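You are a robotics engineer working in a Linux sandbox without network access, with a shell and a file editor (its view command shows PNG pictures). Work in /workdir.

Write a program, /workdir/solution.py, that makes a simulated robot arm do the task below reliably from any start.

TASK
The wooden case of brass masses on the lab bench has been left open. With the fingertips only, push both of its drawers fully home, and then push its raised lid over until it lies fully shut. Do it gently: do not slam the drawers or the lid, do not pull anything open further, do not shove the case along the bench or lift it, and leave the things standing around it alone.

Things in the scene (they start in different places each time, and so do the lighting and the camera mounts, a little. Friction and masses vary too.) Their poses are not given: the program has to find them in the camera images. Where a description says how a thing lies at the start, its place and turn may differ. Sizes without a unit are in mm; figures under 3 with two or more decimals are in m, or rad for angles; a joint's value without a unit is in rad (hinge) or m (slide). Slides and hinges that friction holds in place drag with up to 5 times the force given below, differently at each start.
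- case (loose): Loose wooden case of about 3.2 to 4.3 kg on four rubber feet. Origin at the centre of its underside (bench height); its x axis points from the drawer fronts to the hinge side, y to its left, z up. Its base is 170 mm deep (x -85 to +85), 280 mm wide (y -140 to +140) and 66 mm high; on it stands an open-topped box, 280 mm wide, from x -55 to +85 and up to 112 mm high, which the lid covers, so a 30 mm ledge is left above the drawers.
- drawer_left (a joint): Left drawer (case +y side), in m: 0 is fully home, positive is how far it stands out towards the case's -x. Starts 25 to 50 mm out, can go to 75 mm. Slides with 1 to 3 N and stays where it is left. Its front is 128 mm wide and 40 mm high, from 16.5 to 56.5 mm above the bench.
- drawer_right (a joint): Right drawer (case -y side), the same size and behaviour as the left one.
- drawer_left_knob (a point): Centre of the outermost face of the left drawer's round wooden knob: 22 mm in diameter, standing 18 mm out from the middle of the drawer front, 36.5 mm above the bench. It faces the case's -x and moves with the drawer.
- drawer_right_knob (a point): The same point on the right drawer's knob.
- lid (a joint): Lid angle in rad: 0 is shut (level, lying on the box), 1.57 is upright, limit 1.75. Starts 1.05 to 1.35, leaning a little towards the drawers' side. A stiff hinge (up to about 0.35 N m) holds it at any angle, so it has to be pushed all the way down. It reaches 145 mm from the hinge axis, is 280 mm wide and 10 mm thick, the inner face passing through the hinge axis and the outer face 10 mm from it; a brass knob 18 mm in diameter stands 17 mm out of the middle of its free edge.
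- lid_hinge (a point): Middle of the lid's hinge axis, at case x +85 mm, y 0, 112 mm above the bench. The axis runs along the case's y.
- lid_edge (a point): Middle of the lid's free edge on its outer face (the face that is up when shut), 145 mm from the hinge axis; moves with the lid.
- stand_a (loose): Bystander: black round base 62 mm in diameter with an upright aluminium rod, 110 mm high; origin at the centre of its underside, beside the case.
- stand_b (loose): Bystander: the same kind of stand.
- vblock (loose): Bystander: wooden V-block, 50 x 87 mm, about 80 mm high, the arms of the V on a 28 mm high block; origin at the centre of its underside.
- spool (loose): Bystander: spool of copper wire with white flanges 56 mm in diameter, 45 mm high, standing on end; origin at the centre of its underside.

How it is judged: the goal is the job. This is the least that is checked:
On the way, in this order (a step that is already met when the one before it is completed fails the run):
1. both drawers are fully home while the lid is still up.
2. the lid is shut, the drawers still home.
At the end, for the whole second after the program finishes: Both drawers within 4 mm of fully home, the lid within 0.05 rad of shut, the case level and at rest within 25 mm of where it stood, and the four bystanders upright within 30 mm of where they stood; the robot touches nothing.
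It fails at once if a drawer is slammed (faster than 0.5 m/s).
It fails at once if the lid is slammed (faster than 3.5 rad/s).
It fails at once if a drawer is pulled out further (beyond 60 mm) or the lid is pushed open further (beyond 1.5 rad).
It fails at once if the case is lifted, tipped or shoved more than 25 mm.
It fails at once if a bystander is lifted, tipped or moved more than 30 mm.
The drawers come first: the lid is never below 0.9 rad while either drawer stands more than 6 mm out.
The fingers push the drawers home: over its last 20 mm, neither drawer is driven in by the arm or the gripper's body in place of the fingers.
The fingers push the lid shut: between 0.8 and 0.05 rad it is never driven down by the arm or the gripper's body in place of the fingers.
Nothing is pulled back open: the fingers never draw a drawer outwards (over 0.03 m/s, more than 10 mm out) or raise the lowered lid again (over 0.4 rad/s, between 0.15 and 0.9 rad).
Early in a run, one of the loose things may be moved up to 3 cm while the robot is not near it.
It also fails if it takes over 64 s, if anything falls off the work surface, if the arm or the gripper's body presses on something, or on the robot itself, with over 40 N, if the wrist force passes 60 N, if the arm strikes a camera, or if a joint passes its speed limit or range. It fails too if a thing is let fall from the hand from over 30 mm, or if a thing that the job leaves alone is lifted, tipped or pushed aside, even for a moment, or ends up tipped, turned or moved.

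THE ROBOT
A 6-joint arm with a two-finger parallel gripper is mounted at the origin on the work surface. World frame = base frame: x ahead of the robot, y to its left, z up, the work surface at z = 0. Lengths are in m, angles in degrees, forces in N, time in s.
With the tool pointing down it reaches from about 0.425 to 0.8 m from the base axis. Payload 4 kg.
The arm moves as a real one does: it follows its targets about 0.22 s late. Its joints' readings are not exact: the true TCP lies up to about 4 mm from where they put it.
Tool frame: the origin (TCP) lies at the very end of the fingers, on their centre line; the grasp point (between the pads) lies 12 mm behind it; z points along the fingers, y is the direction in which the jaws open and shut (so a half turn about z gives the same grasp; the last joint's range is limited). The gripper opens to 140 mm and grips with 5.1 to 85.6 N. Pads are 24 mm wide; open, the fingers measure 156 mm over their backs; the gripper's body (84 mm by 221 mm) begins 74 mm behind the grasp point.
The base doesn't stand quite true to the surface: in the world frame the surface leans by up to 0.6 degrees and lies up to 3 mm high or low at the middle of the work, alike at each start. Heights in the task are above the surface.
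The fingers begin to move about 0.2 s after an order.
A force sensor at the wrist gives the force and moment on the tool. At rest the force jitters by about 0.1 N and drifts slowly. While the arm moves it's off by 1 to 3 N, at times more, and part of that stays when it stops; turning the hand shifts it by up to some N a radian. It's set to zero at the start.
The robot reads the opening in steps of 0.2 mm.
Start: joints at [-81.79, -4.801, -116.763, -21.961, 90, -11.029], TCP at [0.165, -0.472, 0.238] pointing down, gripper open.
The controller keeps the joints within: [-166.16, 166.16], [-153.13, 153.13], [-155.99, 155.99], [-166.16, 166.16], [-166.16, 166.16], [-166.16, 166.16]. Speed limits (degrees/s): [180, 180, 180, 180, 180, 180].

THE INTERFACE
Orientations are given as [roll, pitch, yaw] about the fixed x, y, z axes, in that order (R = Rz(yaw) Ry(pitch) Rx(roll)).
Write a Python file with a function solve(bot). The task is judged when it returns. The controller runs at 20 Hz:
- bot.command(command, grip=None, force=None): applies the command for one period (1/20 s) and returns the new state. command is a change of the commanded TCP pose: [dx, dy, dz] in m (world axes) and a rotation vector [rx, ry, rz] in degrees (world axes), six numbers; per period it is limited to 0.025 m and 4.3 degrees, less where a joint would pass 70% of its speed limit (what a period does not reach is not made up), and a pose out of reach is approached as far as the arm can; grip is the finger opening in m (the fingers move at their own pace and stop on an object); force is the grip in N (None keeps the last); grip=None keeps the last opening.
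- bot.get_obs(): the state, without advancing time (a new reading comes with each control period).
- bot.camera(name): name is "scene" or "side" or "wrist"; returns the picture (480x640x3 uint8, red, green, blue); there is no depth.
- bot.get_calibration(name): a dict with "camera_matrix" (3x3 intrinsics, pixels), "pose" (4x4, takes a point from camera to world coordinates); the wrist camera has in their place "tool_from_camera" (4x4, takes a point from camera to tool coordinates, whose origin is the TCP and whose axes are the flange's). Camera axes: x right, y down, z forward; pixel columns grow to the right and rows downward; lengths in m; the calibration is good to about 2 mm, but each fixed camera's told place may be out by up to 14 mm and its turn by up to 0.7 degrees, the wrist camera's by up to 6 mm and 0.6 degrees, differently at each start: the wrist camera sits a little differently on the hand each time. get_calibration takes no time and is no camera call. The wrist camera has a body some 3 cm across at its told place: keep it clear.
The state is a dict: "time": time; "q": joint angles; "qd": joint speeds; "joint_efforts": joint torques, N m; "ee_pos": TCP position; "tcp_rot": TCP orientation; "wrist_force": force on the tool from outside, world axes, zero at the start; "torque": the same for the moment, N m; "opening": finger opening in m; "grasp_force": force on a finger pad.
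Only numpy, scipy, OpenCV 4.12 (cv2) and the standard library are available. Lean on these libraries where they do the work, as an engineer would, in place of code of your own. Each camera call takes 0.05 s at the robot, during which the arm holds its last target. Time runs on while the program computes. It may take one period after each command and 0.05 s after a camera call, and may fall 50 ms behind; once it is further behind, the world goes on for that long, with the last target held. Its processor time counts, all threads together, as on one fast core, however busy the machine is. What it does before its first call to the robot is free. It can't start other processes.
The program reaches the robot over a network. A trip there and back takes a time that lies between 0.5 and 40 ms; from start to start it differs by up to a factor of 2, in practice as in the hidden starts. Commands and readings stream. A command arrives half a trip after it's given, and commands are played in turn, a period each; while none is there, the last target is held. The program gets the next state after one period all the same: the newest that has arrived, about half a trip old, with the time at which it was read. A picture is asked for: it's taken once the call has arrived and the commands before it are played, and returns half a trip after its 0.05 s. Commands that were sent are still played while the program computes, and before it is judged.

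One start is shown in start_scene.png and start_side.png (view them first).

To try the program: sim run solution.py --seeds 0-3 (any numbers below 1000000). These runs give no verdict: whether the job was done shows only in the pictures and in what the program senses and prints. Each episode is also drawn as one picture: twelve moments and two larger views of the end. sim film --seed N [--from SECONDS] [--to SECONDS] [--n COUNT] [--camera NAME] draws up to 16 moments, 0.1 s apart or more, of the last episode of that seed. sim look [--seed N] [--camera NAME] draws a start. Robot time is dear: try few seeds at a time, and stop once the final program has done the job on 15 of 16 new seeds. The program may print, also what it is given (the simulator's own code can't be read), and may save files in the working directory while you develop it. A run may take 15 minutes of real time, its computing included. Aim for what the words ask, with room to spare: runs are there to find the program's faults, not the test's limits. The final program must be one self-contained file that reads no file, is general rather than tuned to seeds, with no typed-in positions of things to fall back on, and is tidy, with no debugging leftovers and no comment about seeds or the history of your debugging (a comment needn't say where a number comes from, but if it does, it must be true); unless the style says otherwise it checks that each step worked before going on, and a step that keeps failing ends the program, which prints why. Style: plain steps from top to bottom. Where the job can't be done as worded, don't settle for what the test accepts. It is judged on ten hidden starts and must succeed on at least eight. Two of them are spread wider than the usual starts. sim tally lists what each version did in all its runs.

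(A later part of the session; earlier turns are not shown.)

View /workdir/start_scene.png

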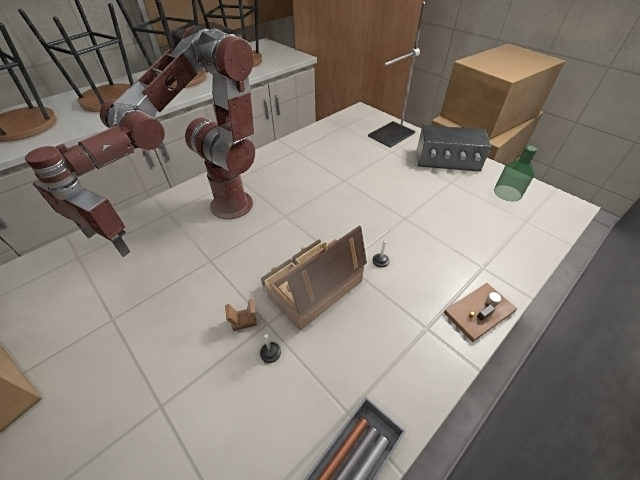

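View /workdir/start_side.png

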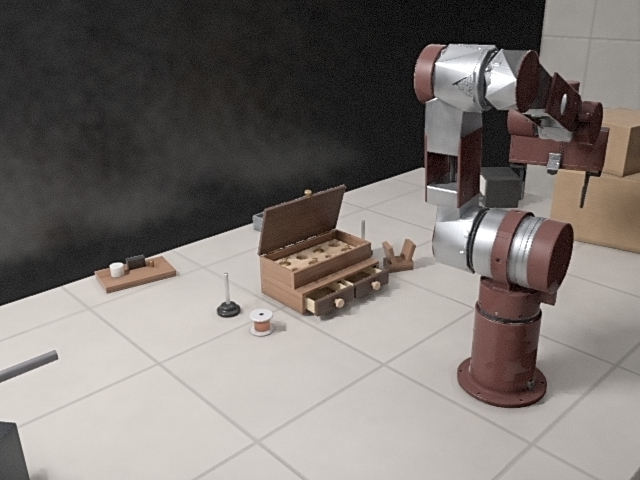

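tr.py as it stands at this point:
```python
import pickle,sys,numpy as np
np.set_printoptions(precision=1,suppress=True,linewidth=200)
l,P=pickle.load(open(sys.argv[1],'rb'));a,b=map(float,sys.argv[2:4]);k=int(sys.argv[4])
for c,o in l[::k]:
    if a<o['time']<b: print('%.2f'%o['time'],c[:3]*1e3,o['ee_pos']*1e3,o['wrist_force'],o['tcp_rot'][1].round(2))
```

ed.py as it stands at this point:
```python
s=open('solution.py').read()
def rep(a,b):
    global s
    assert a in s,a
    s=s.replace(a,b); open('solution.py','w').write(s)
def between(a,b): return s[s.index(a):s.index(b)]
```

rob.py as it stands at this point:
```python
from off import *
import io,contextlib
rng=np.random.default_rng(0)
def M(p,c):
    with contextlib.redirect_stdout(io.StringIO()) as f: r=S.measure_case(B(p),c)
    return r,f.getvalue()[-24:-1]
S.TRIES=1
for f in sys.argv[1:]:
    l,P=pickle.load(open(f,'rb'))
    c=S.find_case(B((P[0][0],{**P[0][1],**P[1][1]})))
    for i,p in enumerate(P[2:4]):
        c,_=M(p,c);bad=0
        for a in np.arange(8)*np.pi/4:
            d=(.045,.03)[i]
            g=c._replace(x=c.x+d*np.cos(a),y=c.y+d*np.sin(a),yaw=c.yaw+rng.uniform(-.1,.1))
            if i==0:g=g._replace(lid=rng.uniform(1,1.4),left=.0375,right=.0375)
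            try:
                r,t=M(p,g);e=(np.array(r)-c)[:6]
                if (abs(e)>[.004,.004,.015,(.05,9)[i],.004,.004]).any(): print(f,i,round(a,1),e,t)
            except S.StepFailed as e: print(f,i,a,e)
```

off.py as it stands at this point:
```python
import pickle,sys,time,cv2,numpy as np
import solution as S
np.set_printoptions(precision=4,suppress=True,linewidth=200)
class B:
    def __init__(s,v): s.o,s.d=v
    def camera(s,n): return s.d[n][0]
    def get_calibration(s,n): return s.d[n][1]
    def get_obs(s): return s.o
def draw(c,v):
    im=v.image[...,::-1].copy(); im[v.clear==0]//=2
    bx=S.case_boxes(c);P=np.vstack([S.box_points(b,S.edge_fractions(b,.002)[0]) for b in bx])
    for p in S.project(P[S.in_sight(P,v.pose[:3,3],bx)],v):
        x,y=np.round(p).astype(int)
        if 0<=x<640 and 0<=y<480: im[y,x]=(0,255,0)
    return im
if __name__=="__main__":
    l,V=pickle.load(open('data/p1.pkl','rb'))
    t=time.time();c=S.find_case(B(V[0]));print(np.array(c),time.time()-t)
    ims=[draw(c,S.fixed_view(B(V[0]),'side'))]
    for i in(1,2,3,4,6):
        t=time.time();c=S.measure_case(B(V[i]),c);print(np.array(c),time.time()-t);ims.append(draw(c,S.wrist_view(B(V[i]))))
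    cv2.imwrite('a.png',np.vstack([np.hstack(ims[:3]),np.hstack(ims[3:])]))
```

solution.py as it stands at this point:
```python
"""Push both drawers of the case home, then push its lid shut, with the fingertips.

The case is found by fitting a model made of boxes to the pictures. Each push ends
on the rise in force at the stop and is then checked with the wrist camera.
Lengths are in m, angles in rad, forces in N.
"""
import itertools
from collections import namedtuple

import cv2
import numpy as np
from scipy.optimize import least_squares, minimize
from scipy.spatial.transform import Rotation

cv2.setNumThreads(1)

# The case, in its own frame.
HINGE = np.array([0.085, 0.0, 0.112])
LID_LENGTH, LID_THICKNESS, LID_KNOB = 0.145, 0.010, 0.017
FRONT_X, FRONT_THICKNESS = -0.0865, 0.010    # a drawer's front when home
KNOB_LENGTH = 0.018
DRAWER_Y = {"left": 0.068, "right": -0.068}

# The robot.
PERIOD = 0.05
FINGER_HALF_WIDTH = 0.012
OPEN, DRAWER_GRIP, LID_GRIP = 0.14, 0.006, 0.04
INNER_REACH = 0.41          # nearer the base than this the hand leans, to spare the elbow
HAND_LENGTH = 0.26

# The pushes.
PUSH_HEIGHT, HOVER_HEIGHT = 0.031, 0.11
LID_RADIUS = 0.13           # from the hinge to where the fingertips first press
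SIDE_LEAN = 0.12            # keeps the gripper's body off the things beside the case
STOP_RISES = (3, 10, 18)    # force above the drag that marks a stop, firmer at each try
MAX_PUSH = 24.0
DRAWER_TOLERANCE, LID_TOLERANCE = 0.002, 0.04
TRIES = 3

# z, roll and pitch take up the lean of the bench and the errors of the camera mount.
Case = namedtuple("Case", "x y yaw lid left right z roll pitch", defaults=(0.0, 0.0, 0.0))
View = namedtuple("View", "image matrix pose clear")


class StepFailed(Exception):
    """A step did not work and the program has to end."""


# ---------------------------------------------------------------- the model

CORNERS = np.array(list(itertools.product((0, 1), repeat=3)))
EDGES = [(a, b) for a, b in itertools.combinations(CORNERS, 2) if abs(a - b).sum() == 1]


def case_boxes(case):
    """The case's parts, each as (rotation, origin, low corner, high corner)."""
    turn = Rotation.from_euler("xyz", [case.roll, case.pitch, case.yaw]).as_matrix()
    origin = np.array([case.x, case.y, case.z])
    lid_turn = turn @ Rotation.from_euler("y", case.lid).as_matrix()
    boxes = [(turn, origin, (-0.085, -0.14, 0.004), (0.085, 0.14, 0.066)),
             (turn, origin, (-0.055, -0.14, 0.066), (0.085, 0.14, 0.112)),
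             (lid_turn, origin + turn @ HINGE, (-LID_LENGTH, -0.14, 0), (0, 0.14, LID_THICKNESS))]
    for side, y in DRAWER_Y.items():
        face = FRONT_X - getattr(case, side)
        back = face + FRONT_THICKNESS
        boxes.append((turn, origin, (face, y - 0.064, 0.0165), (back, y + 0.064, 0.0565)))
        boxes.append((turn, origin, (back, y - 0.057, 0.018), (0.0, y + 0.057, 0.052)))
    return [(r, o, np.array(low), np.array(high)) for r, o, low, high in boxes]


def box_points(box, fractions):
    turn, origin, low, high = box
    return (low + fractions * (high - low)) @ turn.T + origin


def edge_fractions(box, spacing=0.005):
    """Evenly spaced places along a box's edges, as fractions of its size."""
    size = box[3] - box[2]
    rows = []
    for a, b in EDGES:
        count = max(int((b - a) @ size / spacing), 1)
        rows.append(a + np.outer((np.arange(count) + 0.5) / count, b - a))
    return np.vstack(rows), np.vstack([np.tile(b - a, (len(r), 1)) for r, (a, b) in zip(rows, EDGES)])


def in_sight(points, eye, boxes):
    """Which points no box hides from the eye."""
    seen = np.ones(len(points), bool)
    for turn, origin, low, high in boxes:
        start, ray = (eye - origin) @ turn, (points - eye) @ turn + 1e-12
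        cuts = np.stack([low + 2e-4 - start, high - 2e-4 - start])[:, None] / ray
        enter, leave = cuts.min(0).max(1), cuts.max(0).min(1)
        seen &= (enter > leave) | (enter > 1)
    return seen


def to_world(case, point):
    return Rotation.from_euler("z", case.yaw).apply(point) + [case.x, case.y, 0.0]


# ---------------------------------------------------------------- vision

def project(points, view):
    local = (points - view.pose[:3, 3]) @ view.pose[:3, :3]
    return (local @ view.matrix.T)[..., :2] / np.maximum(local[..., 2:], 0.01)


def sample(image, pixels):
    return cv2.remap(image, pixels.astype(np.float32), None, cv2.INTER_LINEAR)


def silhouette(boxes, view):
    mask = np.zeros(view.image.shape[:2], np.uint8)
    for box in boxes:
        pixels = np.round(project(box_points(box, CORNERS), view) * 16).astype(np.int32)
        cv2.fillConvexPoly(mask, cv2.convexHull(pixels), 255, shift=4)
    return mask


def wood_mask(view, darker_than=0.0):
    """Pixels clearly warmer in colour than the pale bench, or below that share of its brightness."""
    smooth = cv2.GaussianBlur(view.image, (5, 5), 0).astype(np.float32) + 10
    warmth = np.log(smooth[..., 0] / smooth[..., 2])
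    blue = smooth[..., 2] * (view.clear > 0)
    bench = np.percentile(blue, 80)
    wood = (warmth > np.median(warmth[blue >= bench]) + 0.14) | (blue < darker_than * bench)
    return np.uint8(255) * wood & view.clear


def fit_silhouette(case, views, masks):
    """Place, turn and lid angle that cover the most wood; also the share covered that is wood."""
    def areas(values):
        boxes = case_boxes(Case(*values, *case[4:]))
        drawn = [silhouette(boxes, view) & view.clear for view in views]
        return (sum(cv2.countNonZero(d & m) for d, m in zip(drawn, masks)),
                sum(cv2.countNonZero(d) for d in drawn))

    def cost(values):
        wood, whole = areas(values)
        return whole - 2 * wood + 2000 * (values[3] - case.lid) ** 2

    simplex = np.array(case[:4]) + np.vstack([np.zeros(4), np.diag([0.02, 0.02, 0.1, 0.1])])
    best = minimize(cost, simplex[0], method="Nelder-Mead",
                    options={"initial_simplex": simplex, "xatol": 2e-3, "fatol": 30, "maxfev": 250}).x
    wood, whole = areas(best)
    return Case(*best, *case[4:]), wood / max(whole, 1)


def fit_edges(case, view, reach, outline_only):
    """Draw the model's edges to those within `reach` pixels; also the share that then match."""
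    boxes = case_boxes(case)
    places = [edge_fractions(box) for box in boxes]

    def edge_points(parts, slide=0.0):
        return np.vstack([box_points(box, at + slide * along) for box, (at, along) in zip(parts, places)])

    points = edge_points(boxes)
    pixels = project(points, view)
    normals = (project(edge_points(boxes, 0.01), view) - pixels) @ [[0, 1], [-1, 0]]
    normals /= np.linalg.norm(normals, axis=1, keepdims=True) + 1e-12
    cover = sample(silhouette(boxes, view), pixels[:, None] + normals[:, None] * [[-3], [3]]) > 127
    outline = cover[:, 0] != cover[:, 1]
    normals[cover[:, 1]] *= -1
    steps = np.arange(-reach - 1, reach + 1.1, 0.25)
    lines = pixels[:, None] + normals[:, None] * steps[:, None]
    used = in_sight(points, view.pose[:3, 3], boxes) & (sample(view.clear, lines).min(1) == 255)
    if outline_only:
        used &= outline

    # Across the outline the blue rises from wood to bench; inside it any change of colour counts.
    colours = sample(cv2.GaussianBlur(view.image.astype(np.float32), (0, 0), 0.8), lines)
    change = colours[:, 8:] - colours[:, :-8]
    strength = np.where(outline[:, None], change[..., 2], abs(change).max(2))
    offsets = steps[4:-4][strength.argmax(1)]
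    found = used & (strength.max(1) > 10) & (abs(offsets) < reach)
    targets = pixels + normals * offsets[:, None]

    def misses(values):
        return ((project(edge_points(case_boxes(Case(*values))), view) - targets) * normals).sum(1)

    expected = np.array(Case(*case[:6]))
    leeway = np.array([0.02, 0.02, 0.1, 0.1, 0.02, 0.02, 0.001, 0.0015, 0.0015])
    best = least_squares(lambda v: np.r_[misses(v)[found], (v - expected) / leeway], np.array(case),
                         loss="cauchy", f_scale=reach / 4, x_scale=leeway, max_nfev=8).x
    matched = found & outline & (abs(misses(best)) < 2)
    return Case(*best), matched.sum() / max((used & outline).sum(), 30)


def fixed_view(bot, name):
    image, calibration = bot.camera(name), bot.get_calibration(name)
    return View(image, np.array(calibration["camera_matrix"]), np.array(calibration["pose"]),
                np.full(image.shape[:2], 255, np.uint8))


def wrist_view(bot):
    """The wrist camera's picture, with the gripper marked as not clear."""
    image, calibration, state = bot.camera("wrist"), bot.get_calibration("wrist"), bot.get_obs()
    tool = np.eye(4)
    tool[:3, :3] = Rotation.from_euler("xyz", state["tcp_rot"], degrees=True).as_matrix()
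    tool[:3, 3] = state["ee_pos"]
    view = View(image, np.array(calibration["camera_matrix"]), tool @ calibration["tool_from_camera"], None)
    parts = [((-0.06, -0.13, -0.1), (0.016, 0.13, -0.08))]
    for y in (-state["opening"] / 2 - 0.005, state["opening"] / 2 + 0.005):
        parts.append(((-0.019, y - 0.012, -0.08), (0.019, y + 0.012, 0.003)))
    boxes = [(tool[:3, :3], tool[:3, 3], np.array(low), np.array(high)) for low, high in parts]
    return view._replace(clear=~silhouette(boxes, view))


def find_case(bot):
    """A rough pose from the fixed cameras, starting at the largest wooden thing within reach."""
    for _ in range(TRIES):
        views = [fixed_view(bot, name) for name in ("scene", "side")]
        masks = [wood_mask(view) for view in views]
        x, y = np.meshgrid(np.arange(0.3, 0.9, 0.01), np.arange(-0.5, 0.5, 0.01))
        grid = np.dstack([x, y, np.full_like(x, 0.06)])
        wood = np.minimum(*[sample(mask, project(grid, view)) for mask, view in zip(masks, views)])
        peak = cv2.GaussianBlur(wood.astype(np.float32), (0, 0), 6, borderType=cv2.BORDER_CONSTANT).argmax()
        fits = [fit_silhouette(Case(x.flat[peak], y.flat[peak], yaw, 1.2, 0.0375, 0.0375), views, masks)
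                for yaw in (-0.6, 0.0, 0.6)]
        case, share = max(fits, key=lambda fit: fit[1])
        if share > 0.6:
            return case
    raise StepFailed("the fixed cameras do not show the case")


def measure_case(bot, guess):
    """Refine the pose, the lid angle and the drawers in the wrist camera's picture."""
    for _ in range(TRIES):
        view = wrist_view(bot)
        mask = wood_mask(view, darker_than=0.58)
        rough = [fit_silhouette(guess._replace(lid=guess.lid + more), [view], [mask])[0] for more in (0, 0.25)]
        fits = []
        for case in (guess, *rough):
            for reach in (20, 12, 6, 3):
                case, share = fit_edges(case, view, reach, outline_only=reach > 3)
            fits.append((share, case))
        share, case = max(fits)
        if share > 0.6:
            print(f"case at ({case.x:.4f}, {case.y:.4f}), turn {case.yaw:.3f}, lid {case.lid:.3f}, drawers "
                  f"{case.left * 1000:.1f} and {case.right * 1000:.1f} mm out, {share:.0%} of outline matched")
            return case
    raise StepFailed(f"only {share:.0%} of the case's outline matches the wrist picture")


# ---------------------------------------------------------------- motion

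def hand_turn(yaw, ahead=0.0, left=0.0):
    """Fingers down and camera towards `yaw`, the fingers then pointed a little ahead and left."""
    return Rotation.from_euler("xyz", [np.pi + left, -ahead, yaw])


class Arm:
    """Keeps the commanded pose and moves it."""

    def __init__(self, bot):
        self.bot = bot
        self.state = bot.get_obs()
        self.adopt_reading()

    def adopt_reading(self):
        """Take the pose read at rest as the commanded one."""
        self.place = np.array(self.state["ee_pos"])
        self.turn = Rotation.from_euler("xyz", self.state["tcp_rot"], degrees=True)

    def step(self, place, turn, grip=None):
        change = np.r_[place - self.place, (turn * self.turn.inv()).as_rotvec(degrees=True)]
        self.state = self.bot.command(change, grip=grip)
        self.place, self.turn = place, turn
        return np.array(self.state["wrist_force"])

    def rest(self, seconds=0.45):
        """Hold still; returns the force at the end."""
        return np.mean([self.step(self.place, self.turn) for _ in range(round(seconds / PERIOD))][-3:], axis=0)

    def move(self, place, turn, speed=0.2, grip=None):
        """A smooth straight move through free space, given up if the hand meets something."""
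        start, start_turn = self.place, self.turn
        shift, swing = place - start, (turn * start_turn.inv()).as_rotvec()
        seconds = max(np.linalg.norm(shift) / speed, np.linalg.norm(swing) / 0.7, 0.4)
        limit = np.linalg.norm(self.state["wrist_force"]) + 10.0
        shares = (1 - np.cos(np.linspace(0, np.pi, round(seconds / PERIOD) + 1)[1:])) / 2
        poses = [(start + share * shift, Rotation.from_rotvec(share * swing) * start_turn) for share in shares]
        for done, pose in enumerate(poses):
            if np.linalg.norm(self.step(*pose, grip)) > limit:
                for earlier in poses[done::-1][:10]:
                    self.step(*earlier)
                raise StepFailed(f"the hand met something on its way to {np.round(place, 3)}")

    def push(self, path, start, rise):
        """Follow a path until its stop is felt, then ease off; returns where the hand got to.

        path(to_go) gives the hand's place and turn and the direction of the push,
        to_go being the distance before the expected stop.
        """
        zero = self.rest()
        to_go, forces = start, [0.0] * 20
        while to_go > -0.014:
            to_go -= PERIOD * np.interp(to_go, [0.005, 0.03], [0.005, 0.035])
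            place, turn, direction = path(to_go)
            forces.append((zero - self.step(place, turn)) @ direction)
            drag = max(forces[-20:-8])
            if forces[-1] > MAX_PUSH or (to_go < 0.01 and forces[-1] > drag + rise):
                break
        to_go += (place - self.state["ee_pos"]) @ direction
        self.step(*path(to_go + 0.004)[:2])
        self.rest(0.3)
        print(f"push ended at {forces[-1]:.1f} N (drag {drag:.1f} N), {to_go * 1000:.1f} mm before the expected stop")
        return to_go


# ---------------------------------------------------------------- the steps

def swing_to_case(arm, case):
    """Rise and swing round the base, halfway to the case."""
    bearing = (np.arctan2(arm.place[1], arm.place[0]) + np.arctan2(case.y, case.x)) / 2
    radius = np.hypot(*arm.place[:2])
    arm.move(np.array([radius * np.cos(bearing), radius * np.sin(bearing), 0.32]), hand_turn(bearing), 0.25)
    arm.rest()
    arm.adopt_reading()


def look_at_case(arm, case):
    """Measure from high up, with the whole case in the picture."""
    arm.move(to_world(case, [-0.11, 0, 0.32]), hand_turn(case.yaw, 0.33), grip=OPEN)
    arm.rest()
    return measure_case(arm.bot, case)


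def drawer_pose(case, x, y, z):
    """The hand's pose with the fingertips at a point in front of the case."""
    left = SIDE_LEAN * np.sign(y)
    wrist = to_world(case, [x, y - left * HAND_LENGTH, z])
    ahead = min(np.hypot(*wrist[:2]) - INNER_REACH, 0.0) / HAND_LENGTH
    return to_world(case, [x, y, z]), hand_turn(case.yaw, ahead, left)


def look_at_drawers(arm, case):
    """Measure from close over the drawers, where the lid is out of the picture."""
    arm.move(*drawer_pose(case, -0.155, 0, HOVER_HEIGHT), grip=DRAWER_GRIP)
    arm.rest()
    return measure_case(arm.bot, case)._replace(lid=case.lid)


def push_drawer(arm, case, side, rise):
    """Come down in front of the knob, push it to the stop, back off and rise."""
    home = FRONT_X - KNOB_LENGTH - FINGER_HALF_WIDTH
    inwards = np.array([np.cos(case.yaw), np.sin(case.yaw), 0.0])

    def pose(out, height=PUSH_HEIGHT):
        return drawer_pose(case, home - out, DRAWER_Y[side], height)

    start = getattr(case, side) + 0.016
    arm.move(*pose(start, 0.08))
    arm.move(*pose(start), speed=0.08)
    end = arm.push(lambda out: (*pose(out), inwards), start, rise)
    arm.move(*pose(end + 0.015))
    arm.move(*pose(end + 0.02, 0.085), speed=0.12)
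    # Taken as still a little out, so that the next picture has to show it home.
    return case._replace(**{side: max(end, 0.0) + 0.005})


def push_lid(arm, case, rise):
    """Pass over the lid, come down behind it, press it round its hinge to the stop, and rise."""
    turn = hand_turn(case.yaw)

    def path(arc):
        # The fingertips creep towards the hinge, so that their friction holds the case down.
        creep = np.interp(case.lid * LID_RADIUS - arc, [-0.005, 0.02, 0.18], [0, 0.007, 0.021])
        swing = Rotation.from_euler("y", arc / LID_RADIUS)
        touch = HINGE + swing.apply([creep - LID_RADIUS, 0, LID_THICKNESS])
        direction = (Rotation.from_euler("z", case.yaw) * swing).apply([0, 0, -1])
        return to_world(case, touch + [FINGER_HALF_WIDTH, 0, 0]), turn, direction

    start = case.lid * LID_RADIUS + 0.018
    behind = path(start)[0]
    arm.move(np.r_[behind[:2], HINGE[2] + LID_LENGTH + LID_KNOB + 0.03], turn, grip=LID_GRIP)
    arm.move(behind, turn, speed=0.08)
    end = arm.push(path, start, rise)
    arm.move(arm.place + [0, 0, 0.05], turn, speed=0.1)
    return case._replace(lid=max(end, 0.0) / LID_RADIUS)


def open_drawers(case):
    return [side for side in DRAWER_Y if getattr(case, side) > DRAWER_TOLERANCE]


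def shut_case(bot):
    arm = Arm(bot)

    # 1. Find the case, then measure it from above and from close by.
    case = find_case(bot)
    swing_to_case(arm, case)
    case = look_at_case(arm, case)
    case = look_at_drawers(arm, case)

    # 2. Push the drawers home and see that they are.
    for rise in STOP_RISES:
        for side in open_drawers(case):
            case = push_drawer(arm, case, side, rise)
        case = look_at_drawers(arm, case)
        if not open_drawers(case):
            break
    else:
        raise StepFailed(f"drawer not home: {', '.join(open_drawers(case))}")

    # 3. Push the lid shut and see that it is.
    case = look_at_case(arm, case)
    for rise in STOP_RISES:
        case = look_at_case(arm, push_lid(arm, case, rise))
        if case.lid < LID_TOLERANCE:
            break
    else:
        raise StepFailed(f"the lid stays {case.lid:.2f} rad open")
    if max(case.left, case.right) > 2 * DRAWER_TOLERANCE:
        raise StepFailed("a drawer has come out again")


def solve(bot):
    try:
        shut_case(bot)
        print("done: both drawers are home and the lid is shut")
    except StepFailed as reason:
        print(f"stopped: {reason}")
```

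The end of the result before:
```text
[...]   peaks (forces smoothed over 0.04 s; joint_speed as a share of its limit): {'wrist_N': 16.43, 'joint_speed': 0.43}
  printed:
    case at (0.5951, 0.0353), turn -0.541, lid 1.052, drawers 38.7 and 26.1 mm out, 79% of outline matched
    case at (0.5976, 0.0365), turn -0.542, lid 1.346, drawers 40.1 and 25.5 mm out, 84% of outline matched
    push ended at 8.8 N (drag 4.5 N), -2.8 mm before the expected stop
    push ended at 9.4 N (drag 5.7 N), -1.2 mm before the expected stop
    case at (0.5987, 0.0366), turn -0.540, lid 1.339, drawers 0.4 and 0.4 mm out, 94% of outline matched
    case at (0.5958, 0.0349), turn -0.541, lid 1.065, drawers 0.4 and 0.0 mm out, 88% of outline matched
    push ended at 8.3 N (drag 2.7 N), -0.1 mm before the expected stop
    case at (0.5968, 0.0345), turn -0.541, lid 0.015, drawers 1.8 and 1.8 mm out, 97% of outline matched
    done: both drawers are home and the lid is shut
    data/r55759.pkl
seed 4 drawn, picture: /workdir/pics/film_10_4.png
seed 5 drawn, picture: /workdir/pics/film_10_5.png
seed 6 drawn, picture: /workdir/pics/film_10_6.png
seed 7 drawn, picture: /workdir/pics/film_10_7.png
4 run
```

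```bash
cd /workdir; cat > rp2.py <<'E'
from off import *
ims=[]
for f,i,g in[(53539,2,(.6217,.0348,.079,1.18,.0375,.0375)),(53539,3,(.6217,.0348,.079,1.18,.04,.0265)),(44380,2,(.5938,-.008,-.348,1.245,.0375,.0375)),(44380,3,(.5938,-.008,-.348,1.245,.0456,.0407)),(29184,4,(.6173,.0242,.152,1.32,.011,.0105)),(44380,5,(.591,-.006,-.348,1.245,0,0))]:
    l,P=pickle.load(open(f'data/r{f}.pkl','rb'))
    c=S.measure_case(B(P[i]),S.Case(*g));v=S.wrist_view(B(P[i]))
    ims.append(cv2.resize(draw(c,v)[:340],None,fx=1.6,fy=1.6))
cv2.imwrite('a.png',np.vstack([np.hstack(ims[i:i+2]) for i in range(0,6,2)]))
E
python3 rp2.py; python3 tr.py data/r44380.pkl 24 31 6
```

View /workdir/a.png

```text
case at (0.6215, 0.0348), turn 0.079, lid 1.181, drawers 39.7 and 26.4 mm out, 69% of outline matched
24.23 [-1.3  0.5 -0.8] [647.  -31.2 231.2] [ 4.9 -1.5  4.8] -0.57
24.53 [-1.3  0.5 -0.9] [639.9 -28.5 228.2] [ 3.1 -1.7  9.1] -0.79
24.83 [-1.2  0.4 -1. ] [632.2 -25.6 222.7] [ 2.5 -1.5  9.4] -0.79
25.13 [-1.1  0.4 -1.1] [625.  -22.9 216.6] [ 1.7 -1.4 10.2] -0.77
25.43 [-1.   0.4 -1.2] [618.3 -20.4 209.9] [ 1.1 -0.7 10. ] -0.75
25.73 [-0.9  0.3 -1.3] [612.1 -18.1 202.7] [ 0.1 -0.3 10.3] -0.72
26.03 [-0.8  0.3 -1.3] [606.5 -16.  195. ] [-0.8 -0.  10.4] -0.69
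26.33 [-0.7  0.2 -1.4] [601.5 -14.  186.8] [-1.2  0.2  9.8] -0.65
26.63 [-0.6  0.2 -1.4] [597.4 -12.5 179.4] [-2.2  0.5  9.6] -0.72
26.93 [-0.5  0.2 -1.5] [593.6 -11.  170.5] [-3.2  0.8 10.1] -0.66
27.23 [-0.3  0.1 -1.5] [590.6  -9.7 161.4] [-4.   0.9  9.2] -0.6
27.53 [-0.2  0.1 -1.2] [588.1  -8.7 152.2] [-4.7  1.5  9. ] -0.53
27.83 [-0.1  0.  -0.8] [586.5  -8.1 144.3] [-5.6  1.5  8.5] -0.46
28.13 [-0.   0.  -0.6] [585.7  -7.7 138.7] [-6.5  1.7  8.7] -0.42
28.43 [-0.   0.  -0.4] [585.2  -7.5 134.8] [-6.3  1.9  8.4] -0.38
28.73 [-0.   0.  -0.3] [585.   -7.4 132.2] [-7.   1.8  8.1] -0.37
29.03 [-0.   0.  -0.2] [584.9  -7.3 130.3] [-7.1  2.   8.1] -0.35
29.33 [-0.   0.  -0.2] [584.7  -7.2 128.8] [-7.4  2.2  7.9] -0.32
29.63 [ 0.  -0.  -0.2] [584.6  -7.2 127.5] [-7.5  2.   7.8] -0.31
29.93 [ 0.  -0.  -0.2] [584.6  -7.2 126.1] [-7.7  1.6  7.8] -0.3
30.23 [ 0.  -0.  -0.2] [584.6  -7.2 124.8] [-7.5  2.   7.8] -0.3
30.53 [ 0.  -0.  -0.2] [584.6  -7.1 123.5] [-7.1  2.3  7.2] -0.28
30.83 [ 0.  -0.  -0.2] [584.6  -7.1 122.2] [-8.4  2.4  8.2] -0.28
Traceback (most recent call last):
  File "/workdir/rp2.py", line 5, in <module>
    c=S.measure_case(B(P[i]),S.Case(*g));v=S.wrist_view(B(P[i]))
  File "/workdir/solution.py", line 242, in measure_case
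    raise StepFailed(f"only {share:.0%} of the case's outline matches the wrist picture")
solution.StepFailed: only 58% of the case's outline matches the wrist picture
```

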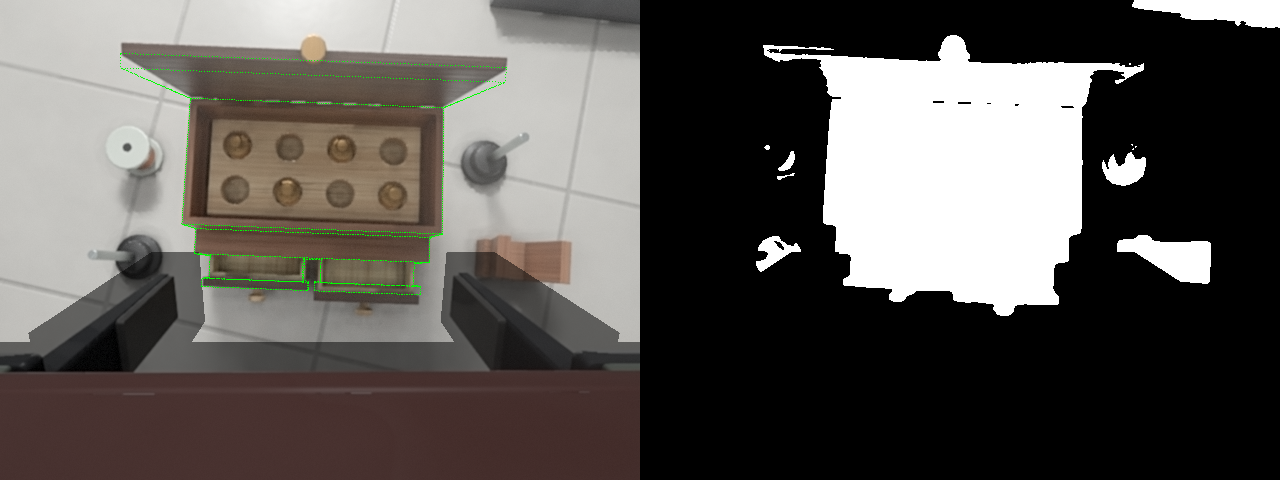

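```bash
cd /workdir; sed 's/if share > 0.6:/if share > 0.0:/' solution.py > sol0.py; sed -i 's/^import solution as S/import os,importlib;S=importlib.import_module(os.environ.get("M","solution"))/' off.py; M=sol0 python3 rp2.py
```

View /workdir/a.png

```text
case at (0.6215, 0.0348), turn 0.079, lid 1.181, drawers 39.7 and 26.4 mm out, 69% of outline matched
case at (0.6225, 0.0356), turn 0.082, lid 1.180, drawers 41.4 and 27.1 mm out, 58% of outline matched
case at (0.5927, -0.0079), turn -0.347, lid 1.234, drawers 44.8 and 23.5 mm out, 65% of outline matched
case at (0.5947, -0.0083), turn -0.347, lid 1.538, drawers 47.0 and 32.7 mm out, 56% of outline matched
case at (0.6170, 0.0247), turn 0.151, lid 1.551, drawers 6.9 and 1.2 mm out, 90% of outline matched
case at (0.5946, -0.0131), turn -0.344, lid 1.281, drawers 1.5 and 2.2 mm out, 73% of outline matched
```

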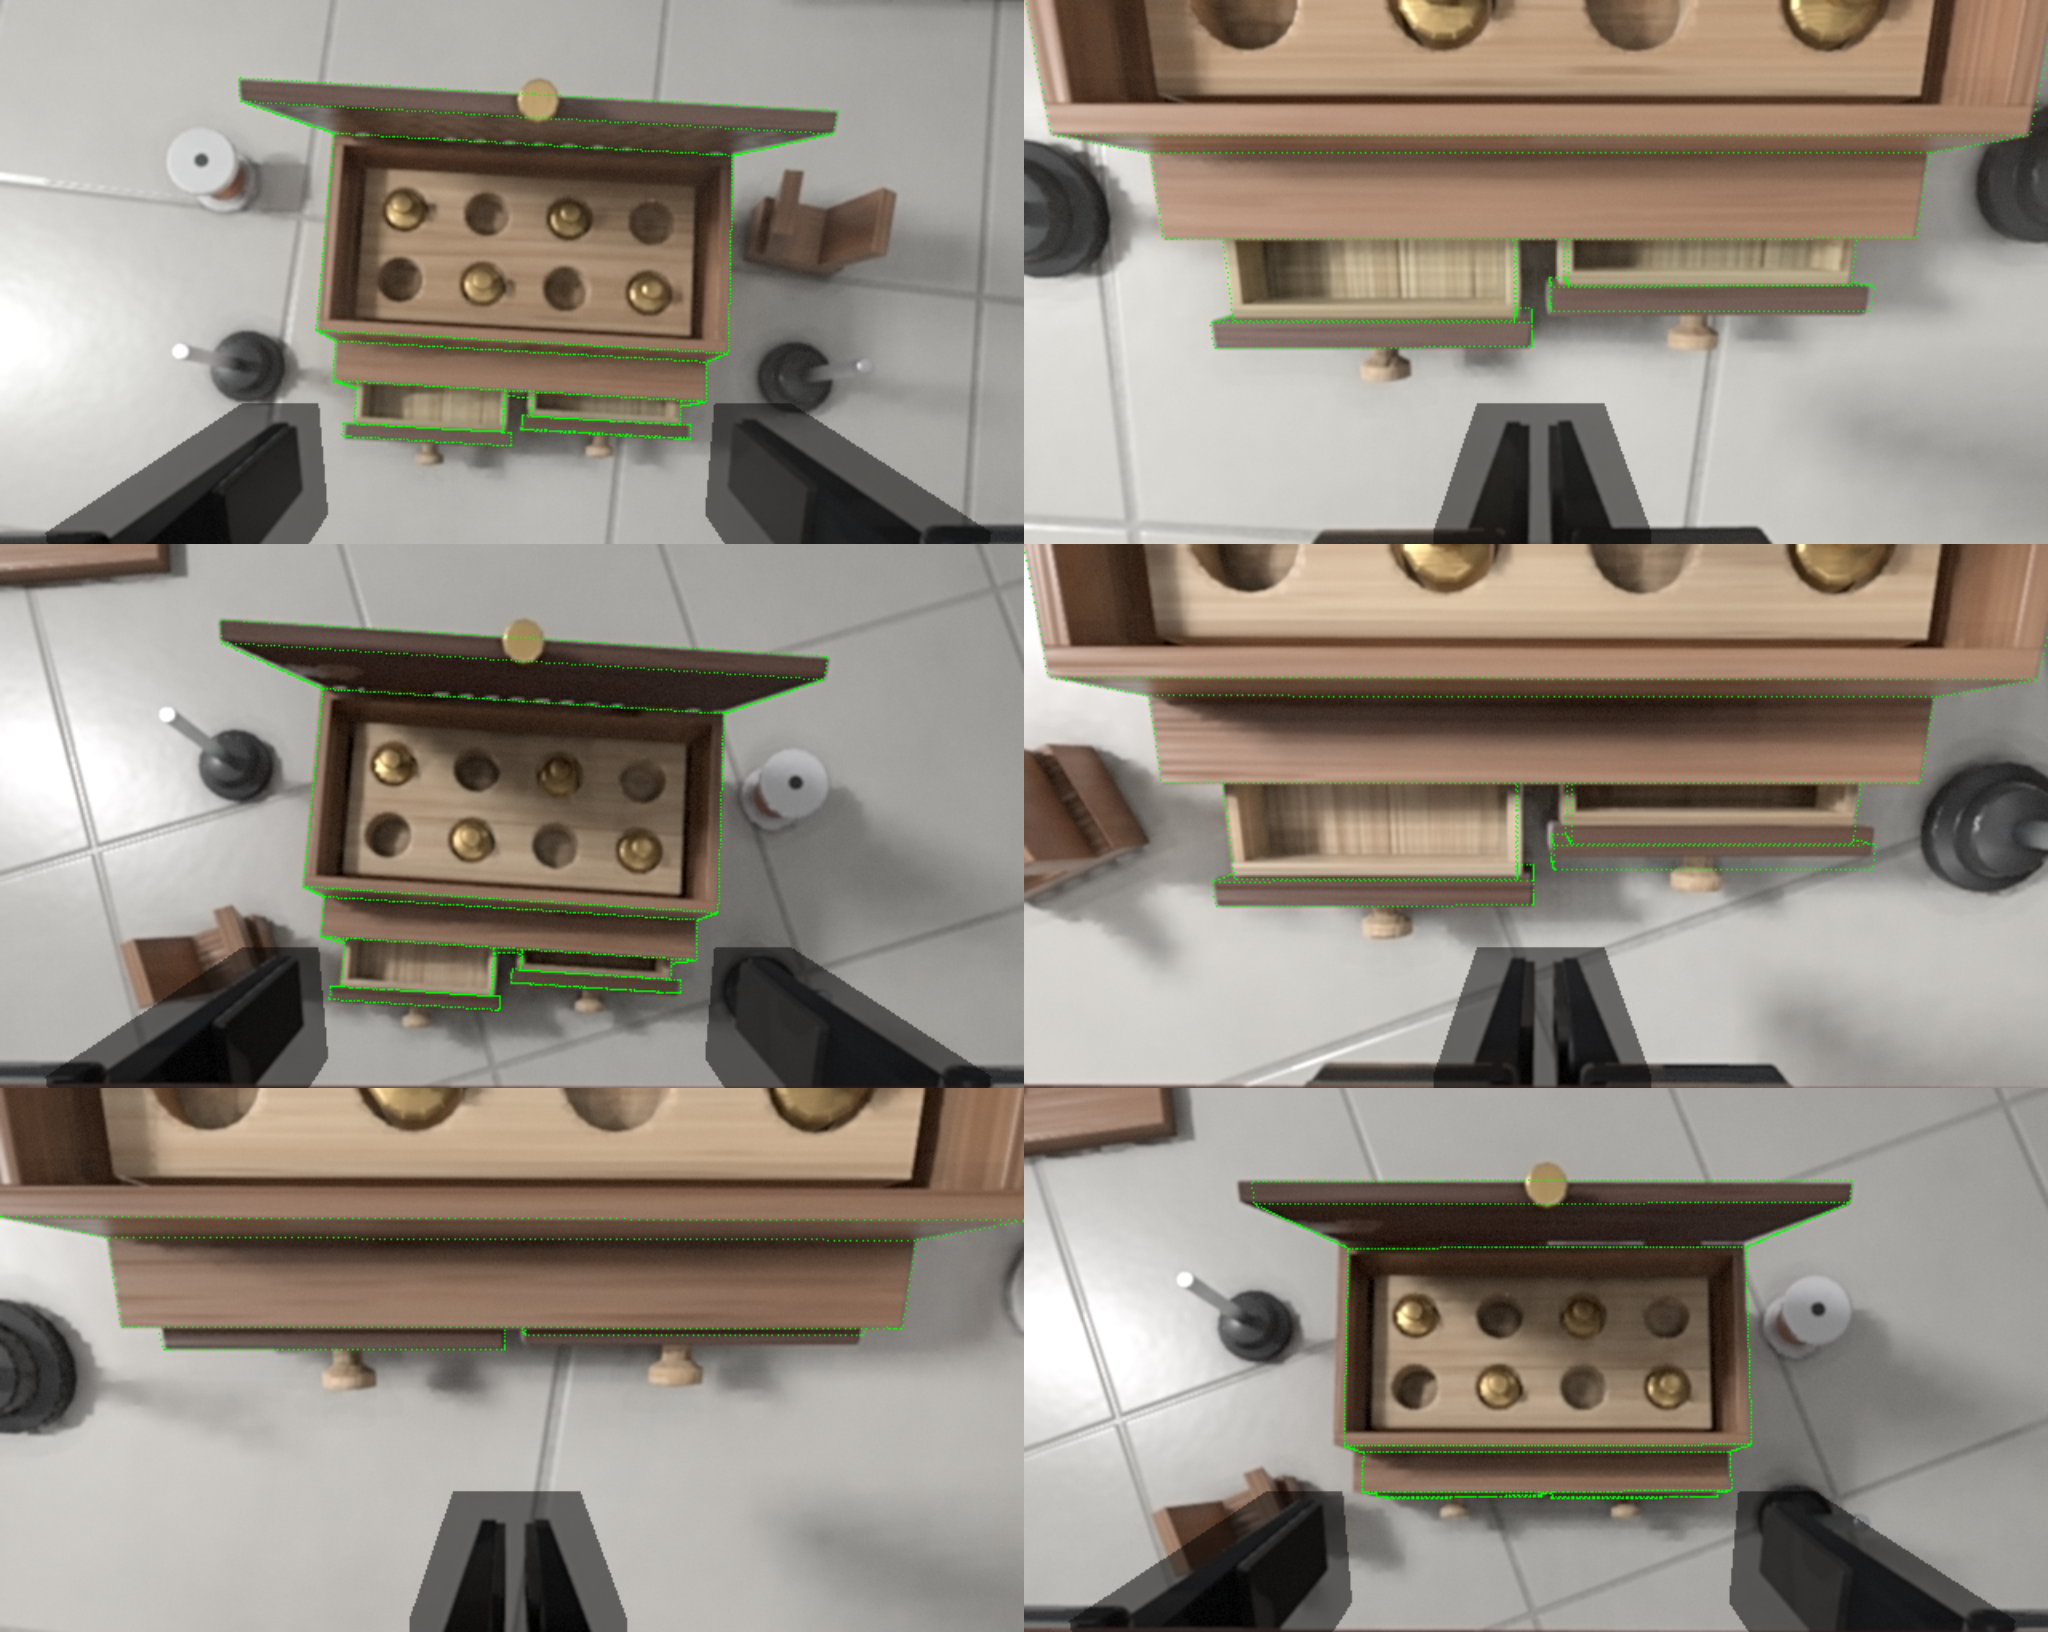

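```bash
cd /workdir; python3 - <<'E'
from ed import *
rep("# Across the outline the blue rises from wood to bench; inside it any change of colour counts.","# From wood to bench the picture gets brighter and less warm; inside the outline any change counts.")
rep("change[..., 2], abs","change @ [-1, 0, 2], abs")
rep("0.001, 0.0015, 0.0015]","0.004, 0.002, 0.002]")
rep('loss="cauchy", f_scale=reach / 4, x_scale=leeway, max_nfev=8','loss="soft_l1", f_scale=reach / 8, x_scale=leeway, ftol=1e-3, max_nfev=30')
rep("[[-3], [3]]","[[-2], [2]]")
rep("(20, 12, 6, 3)","(24, 12, 6, 3)")
E
cat > rp3.py <<'E'
from off import *
import glob
for f in sorted(glob.glob('data/r*.pkl')):
    l,P=pickle.load(open(f,'rb'));print(f);t=time.time()
    c=S.find_case(B((P[0][0],{**P[0][1],**P[1][1]})));hi=0
    for i,p in enumerate(P[2:]):
        h=p[0]['ee_pos'][2]>.2;hi+=h
        if i>=2 and not h:c=c._replace(left=.006,right=.006)
        if hi>2:c=c._replace(lid=0)
        n=S.measure_case(B(p),c);c=n if h else n._replace(lid=c.lid)
    print(time.time()-t,np.array(c)[6:])
E
python3 rp3.py; python3 rob.py data/r*.pkl
```

```text
data/r29184.pkl
case at (0.6162, 0.0238), turn 0.153, lid 1.314, drawers 31.0 and 31.7 mm out, 86% of outline matched
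case at (0.6175, 0.0240), turn 0.152, lid 1.314, drawers 32.6 and 33.2 mm out, 80% of outline matched
case at (0.6171, 0.0247), turn 0.151, lid 1.314, drawers 7.0 and 0.8 mm out, 96% of outline matched
case at (0.6173, 0.0242), turn 0.151, lid 1.314, drawers 0.7 and 5.0 mm out, 87% of outline matched
case at (0.6171, 0.0250), turn 0.151, lid 1.573, drawers 0.4 and 0.4 mm out, 96% of outline matched
case at (0.6163, 0.0240), turn 0.152, lid 1.320, drawers 0.5 and 0.1 mm out, 97% of outline matched
case at (0.6163, 0.0238), turn 0.152, lid 0.086, drawers 0.8 and 0.8 mm out, 99% of outline matched
case at (0.6164, 0.0238), turn 0.152, lid -0.017, drawers 1.1 and 0.9 mm out, 95% of outline matched
3.1884312629699707 [ 0.0015  0.0004 -0.0052]
data/r29722.pkl
case at (0.5959, 0.0121), turn 0.199, lid 1.333, drawers 36.7 and 48.8 mm out, 89% of outline matched
case at (0.5957, 0.0132), turn 0.198, lid 1.333, drawers 37.0 and 49.4 mm out, 83% of outline matched
case at (0.5955, 0.0134), turn 0.197, lid 1.333, drawers 0.3 and -0.0 mm out, 100% of outline matched
case at (0.5965, 0.0122), turn 0.198, lid 1.333, drawers 0.7 and 0.4 mm out, 94% of outline matched
case at (0.5959, 0.0120), turn 0.199, lid 0.019, drawers 0.2 and 0.3 mm out, 99% of outline matched
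2.026886463165283 [-0.0032  0.0004  0.0037]
data/r42595.pkl
case at (0.5835, -0.0215), turn 0.016, lid 1.142, drawers 45.4 and 43.1 mm out, 83% of outline matched
case at (0.5828, -0.0199), turn 0.017, lid 1.440, drawers 47.4 and 44.3 mm out, 88% of outline matched
case at (0.5824, -0.0194), turn 0.017, lid 1.369, drawers 0.3 and -0.1 mm out, 100% of outline matched
case at (0.5848, -0.0212), turn 0.017, lid 1.148, drawers 1.1 and 1.5 mm out, 95% of outline matched
case at (0.5833, -0.0211), turn 0.017, lid -0.004, drawers 0.2 and 0.3 mm out, 97% of outline matched
1.8554794788360596 [-0.0039  0.0001  0.0024]
data/r44380.pkl
case at (0.5947, -0.0084), turn -0.348, lid 1.253, drawers 45.8 and 25.1 mm out, 79% of outline matched
case at (0.5945, -0.0083), turn -0.347, lid 1.547, drawers 46.7 and 27.2 mm out, 80% of outline matched
case at (0.5947, -0.0076), turn -0.349, lid 1.253, drawers 0.7 and 0.3 mm out, 93% of outline matched
case at (0.5955, -0.0090), turn -0.349, lid 1.259, drawers 1.3 and 1.0 mm out, 94% of outline matched
case at (0.5946, -0.0086), turn -0.348, lid 0.006, drawers 1.1 and 0.7 mm out, 96% of outline matched
2.054304361343384 [-0.0034  0.0012  0.0047]
data/r48142.pkl
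case at (0.6137, -0.0783), turn -0.182, lid 1.261, drawers 28.5 and 37.2 mm out, 86% of outline matched
case at (0.6165, -0.0777), turn -0.181, lid 1.261, drawers 29.3 and 37.6 mm out, 90% of outline matched
case at (0.6168, -0.0773), turn -0.182, lid 1.261, drawers 0.5 and 0.3 mm out, 99% of outline matched
case at (0.6153, -0.0786), turn -0.181, lid 1.275, drawers 0.3 and 0.3 mm out, 92% of outline matched
case at (0.6145, -0.0784), turn -0.181, lid 0.010, drawers 0.4 and -0.1 mm out, 94% of outline matched
2.1134586334228516 [0.0012 0.0011 0.0102]
data/r53539.pkl
case at (0.6234, 0.0347), turn 0.081, lid 1.195, drawers 40.3 and 27.7 mm out, 80% of outline matched
case at (0.6226, 0.0355), turn 0.082, lid 1.195, drawers 41.1 and 27.6 mm out, 70% of outline matched
data/r44380.pkl 0 3.9 [-0.0001  0.0001 -0.0001 -0.     -0.     -0.0163]  82% of outline matched
Traceback (most recent call last):
  File "/workdir/rp3.py", line 10, in <module>
    n=S.measure_case(B(p),c);c=n if h else n._replace(lid=c.lid)
  File "/workdir/solution.py", line 242, in measure_case
    raise StepFailed(f"only {share:.0%} of the case's outline matches the wrist picture")
solution.StepFailed: only 58% of the case's outline matches the wrist picture
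```

```bash
cd /workdir; sed 's/if share > 0.6:/if share > 0.0:/; s/^    return Case(\*best), matched/    global D;D=(pixels,targets,used,outline,found,matched)\n&/' solution.py > sol0.py; cat > rp2.py <<'E'
from off import *
ims=[]
for f,i,g in[(53539,4,(.6226,.0355,.082,1.18,.006,.006)),(53539,3,(.6217,.0348,.079,1.18,.04,.0265)),(29184,4,(.6173,.0242,.152,1.32,.006,.006))]:
    l,P=pickle.load(open(f'data/r{f}.pkl','rb'));c=S.Case(*g);v=S.wrist_view(B(P[i]))
    for r in(24,12,6,3):
        c,sh=S.fit_edges(c,v,r,r>3);print(np.array(c),sh)
        if r in(24,3):
            im=cv2.resize(v.image[:340,:,::-1],None,fx=1.6,fy=1.6)
            for p,t,u,o,fo,m in zip(*S.D):
                if u and o: cv2.circle(im,tuple(np.int32((t if fo else p)*1.6+.5)),2,(0,255,0) if m else (0,0,255) if fo else (255,0,0),-1)
            ims.append(im)
cv2.imwrite('a.png',np.vstack([np.hstack(ims[i:i+2]) for i in range(0,6,2)]))
E
M=sol0 python3 rp2.py
```

View /workdir/a.png

```text
[ 0.6218  0.0353  0.0819  1.18    0.0011  0.0106 -0.0057  0.0079  0.0082] 0.4152542372881356
[ 0.6218  0.0351  0.0805  1.18    0.0003  0.0101 -0.0042  0.014   0.    ] 0.5263157894736842
[ 0.6218  0.0359  0.08    1.18   -0.0006  0.0106 -0.0048 -0.0004  0.0009] 0.5666666666666667
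[ 0.622   0.036   0.0807  1.18   -0.0009  0.0107 -0.0045 -0.0006 -0.0008] 0.4720496894409938
[ 0.6226  0.0358  0.0835  1.18    0.0428  0.0301 -0.0062 -0.      0.0017] 0.5180722891566265
[ 0.6219  0.0355  0.0821  1.18    0.0416  0.0284 -0.005   0.0043  0.0007] 0.7109826589595376
[ 0.6219  0.0355  0.0813  1.18    0.0414  0.0284 -0.0045  0.0096 -0.    ] 0.7314285714285714
[ 0.6226  0.0355  0.0819  1.18    0.0411  0.0279 -0.004   0.0064 -0.0072] 0.7640449438202247
[0.6169 0.0245 0.1511 1.32   0.0064 0.0026 0.002  0.0047 0.0005] 0.6694915254237288
[0.6168 0.0246 0.1512 1.32   0.0064 0.0015 0.0022 0.0046 0.0002] 0.7913043478260869
[0.6169 0.0246 0.1508 1.32   0.007  0.0011 0.0022 0.0062 0.0001] 0.8782608695652174
[ 0.6171  0.0247  0.1509  1.32    0.007   0.0008  0.0028  0.0105 -0.0017] 0.9565217391304348
```

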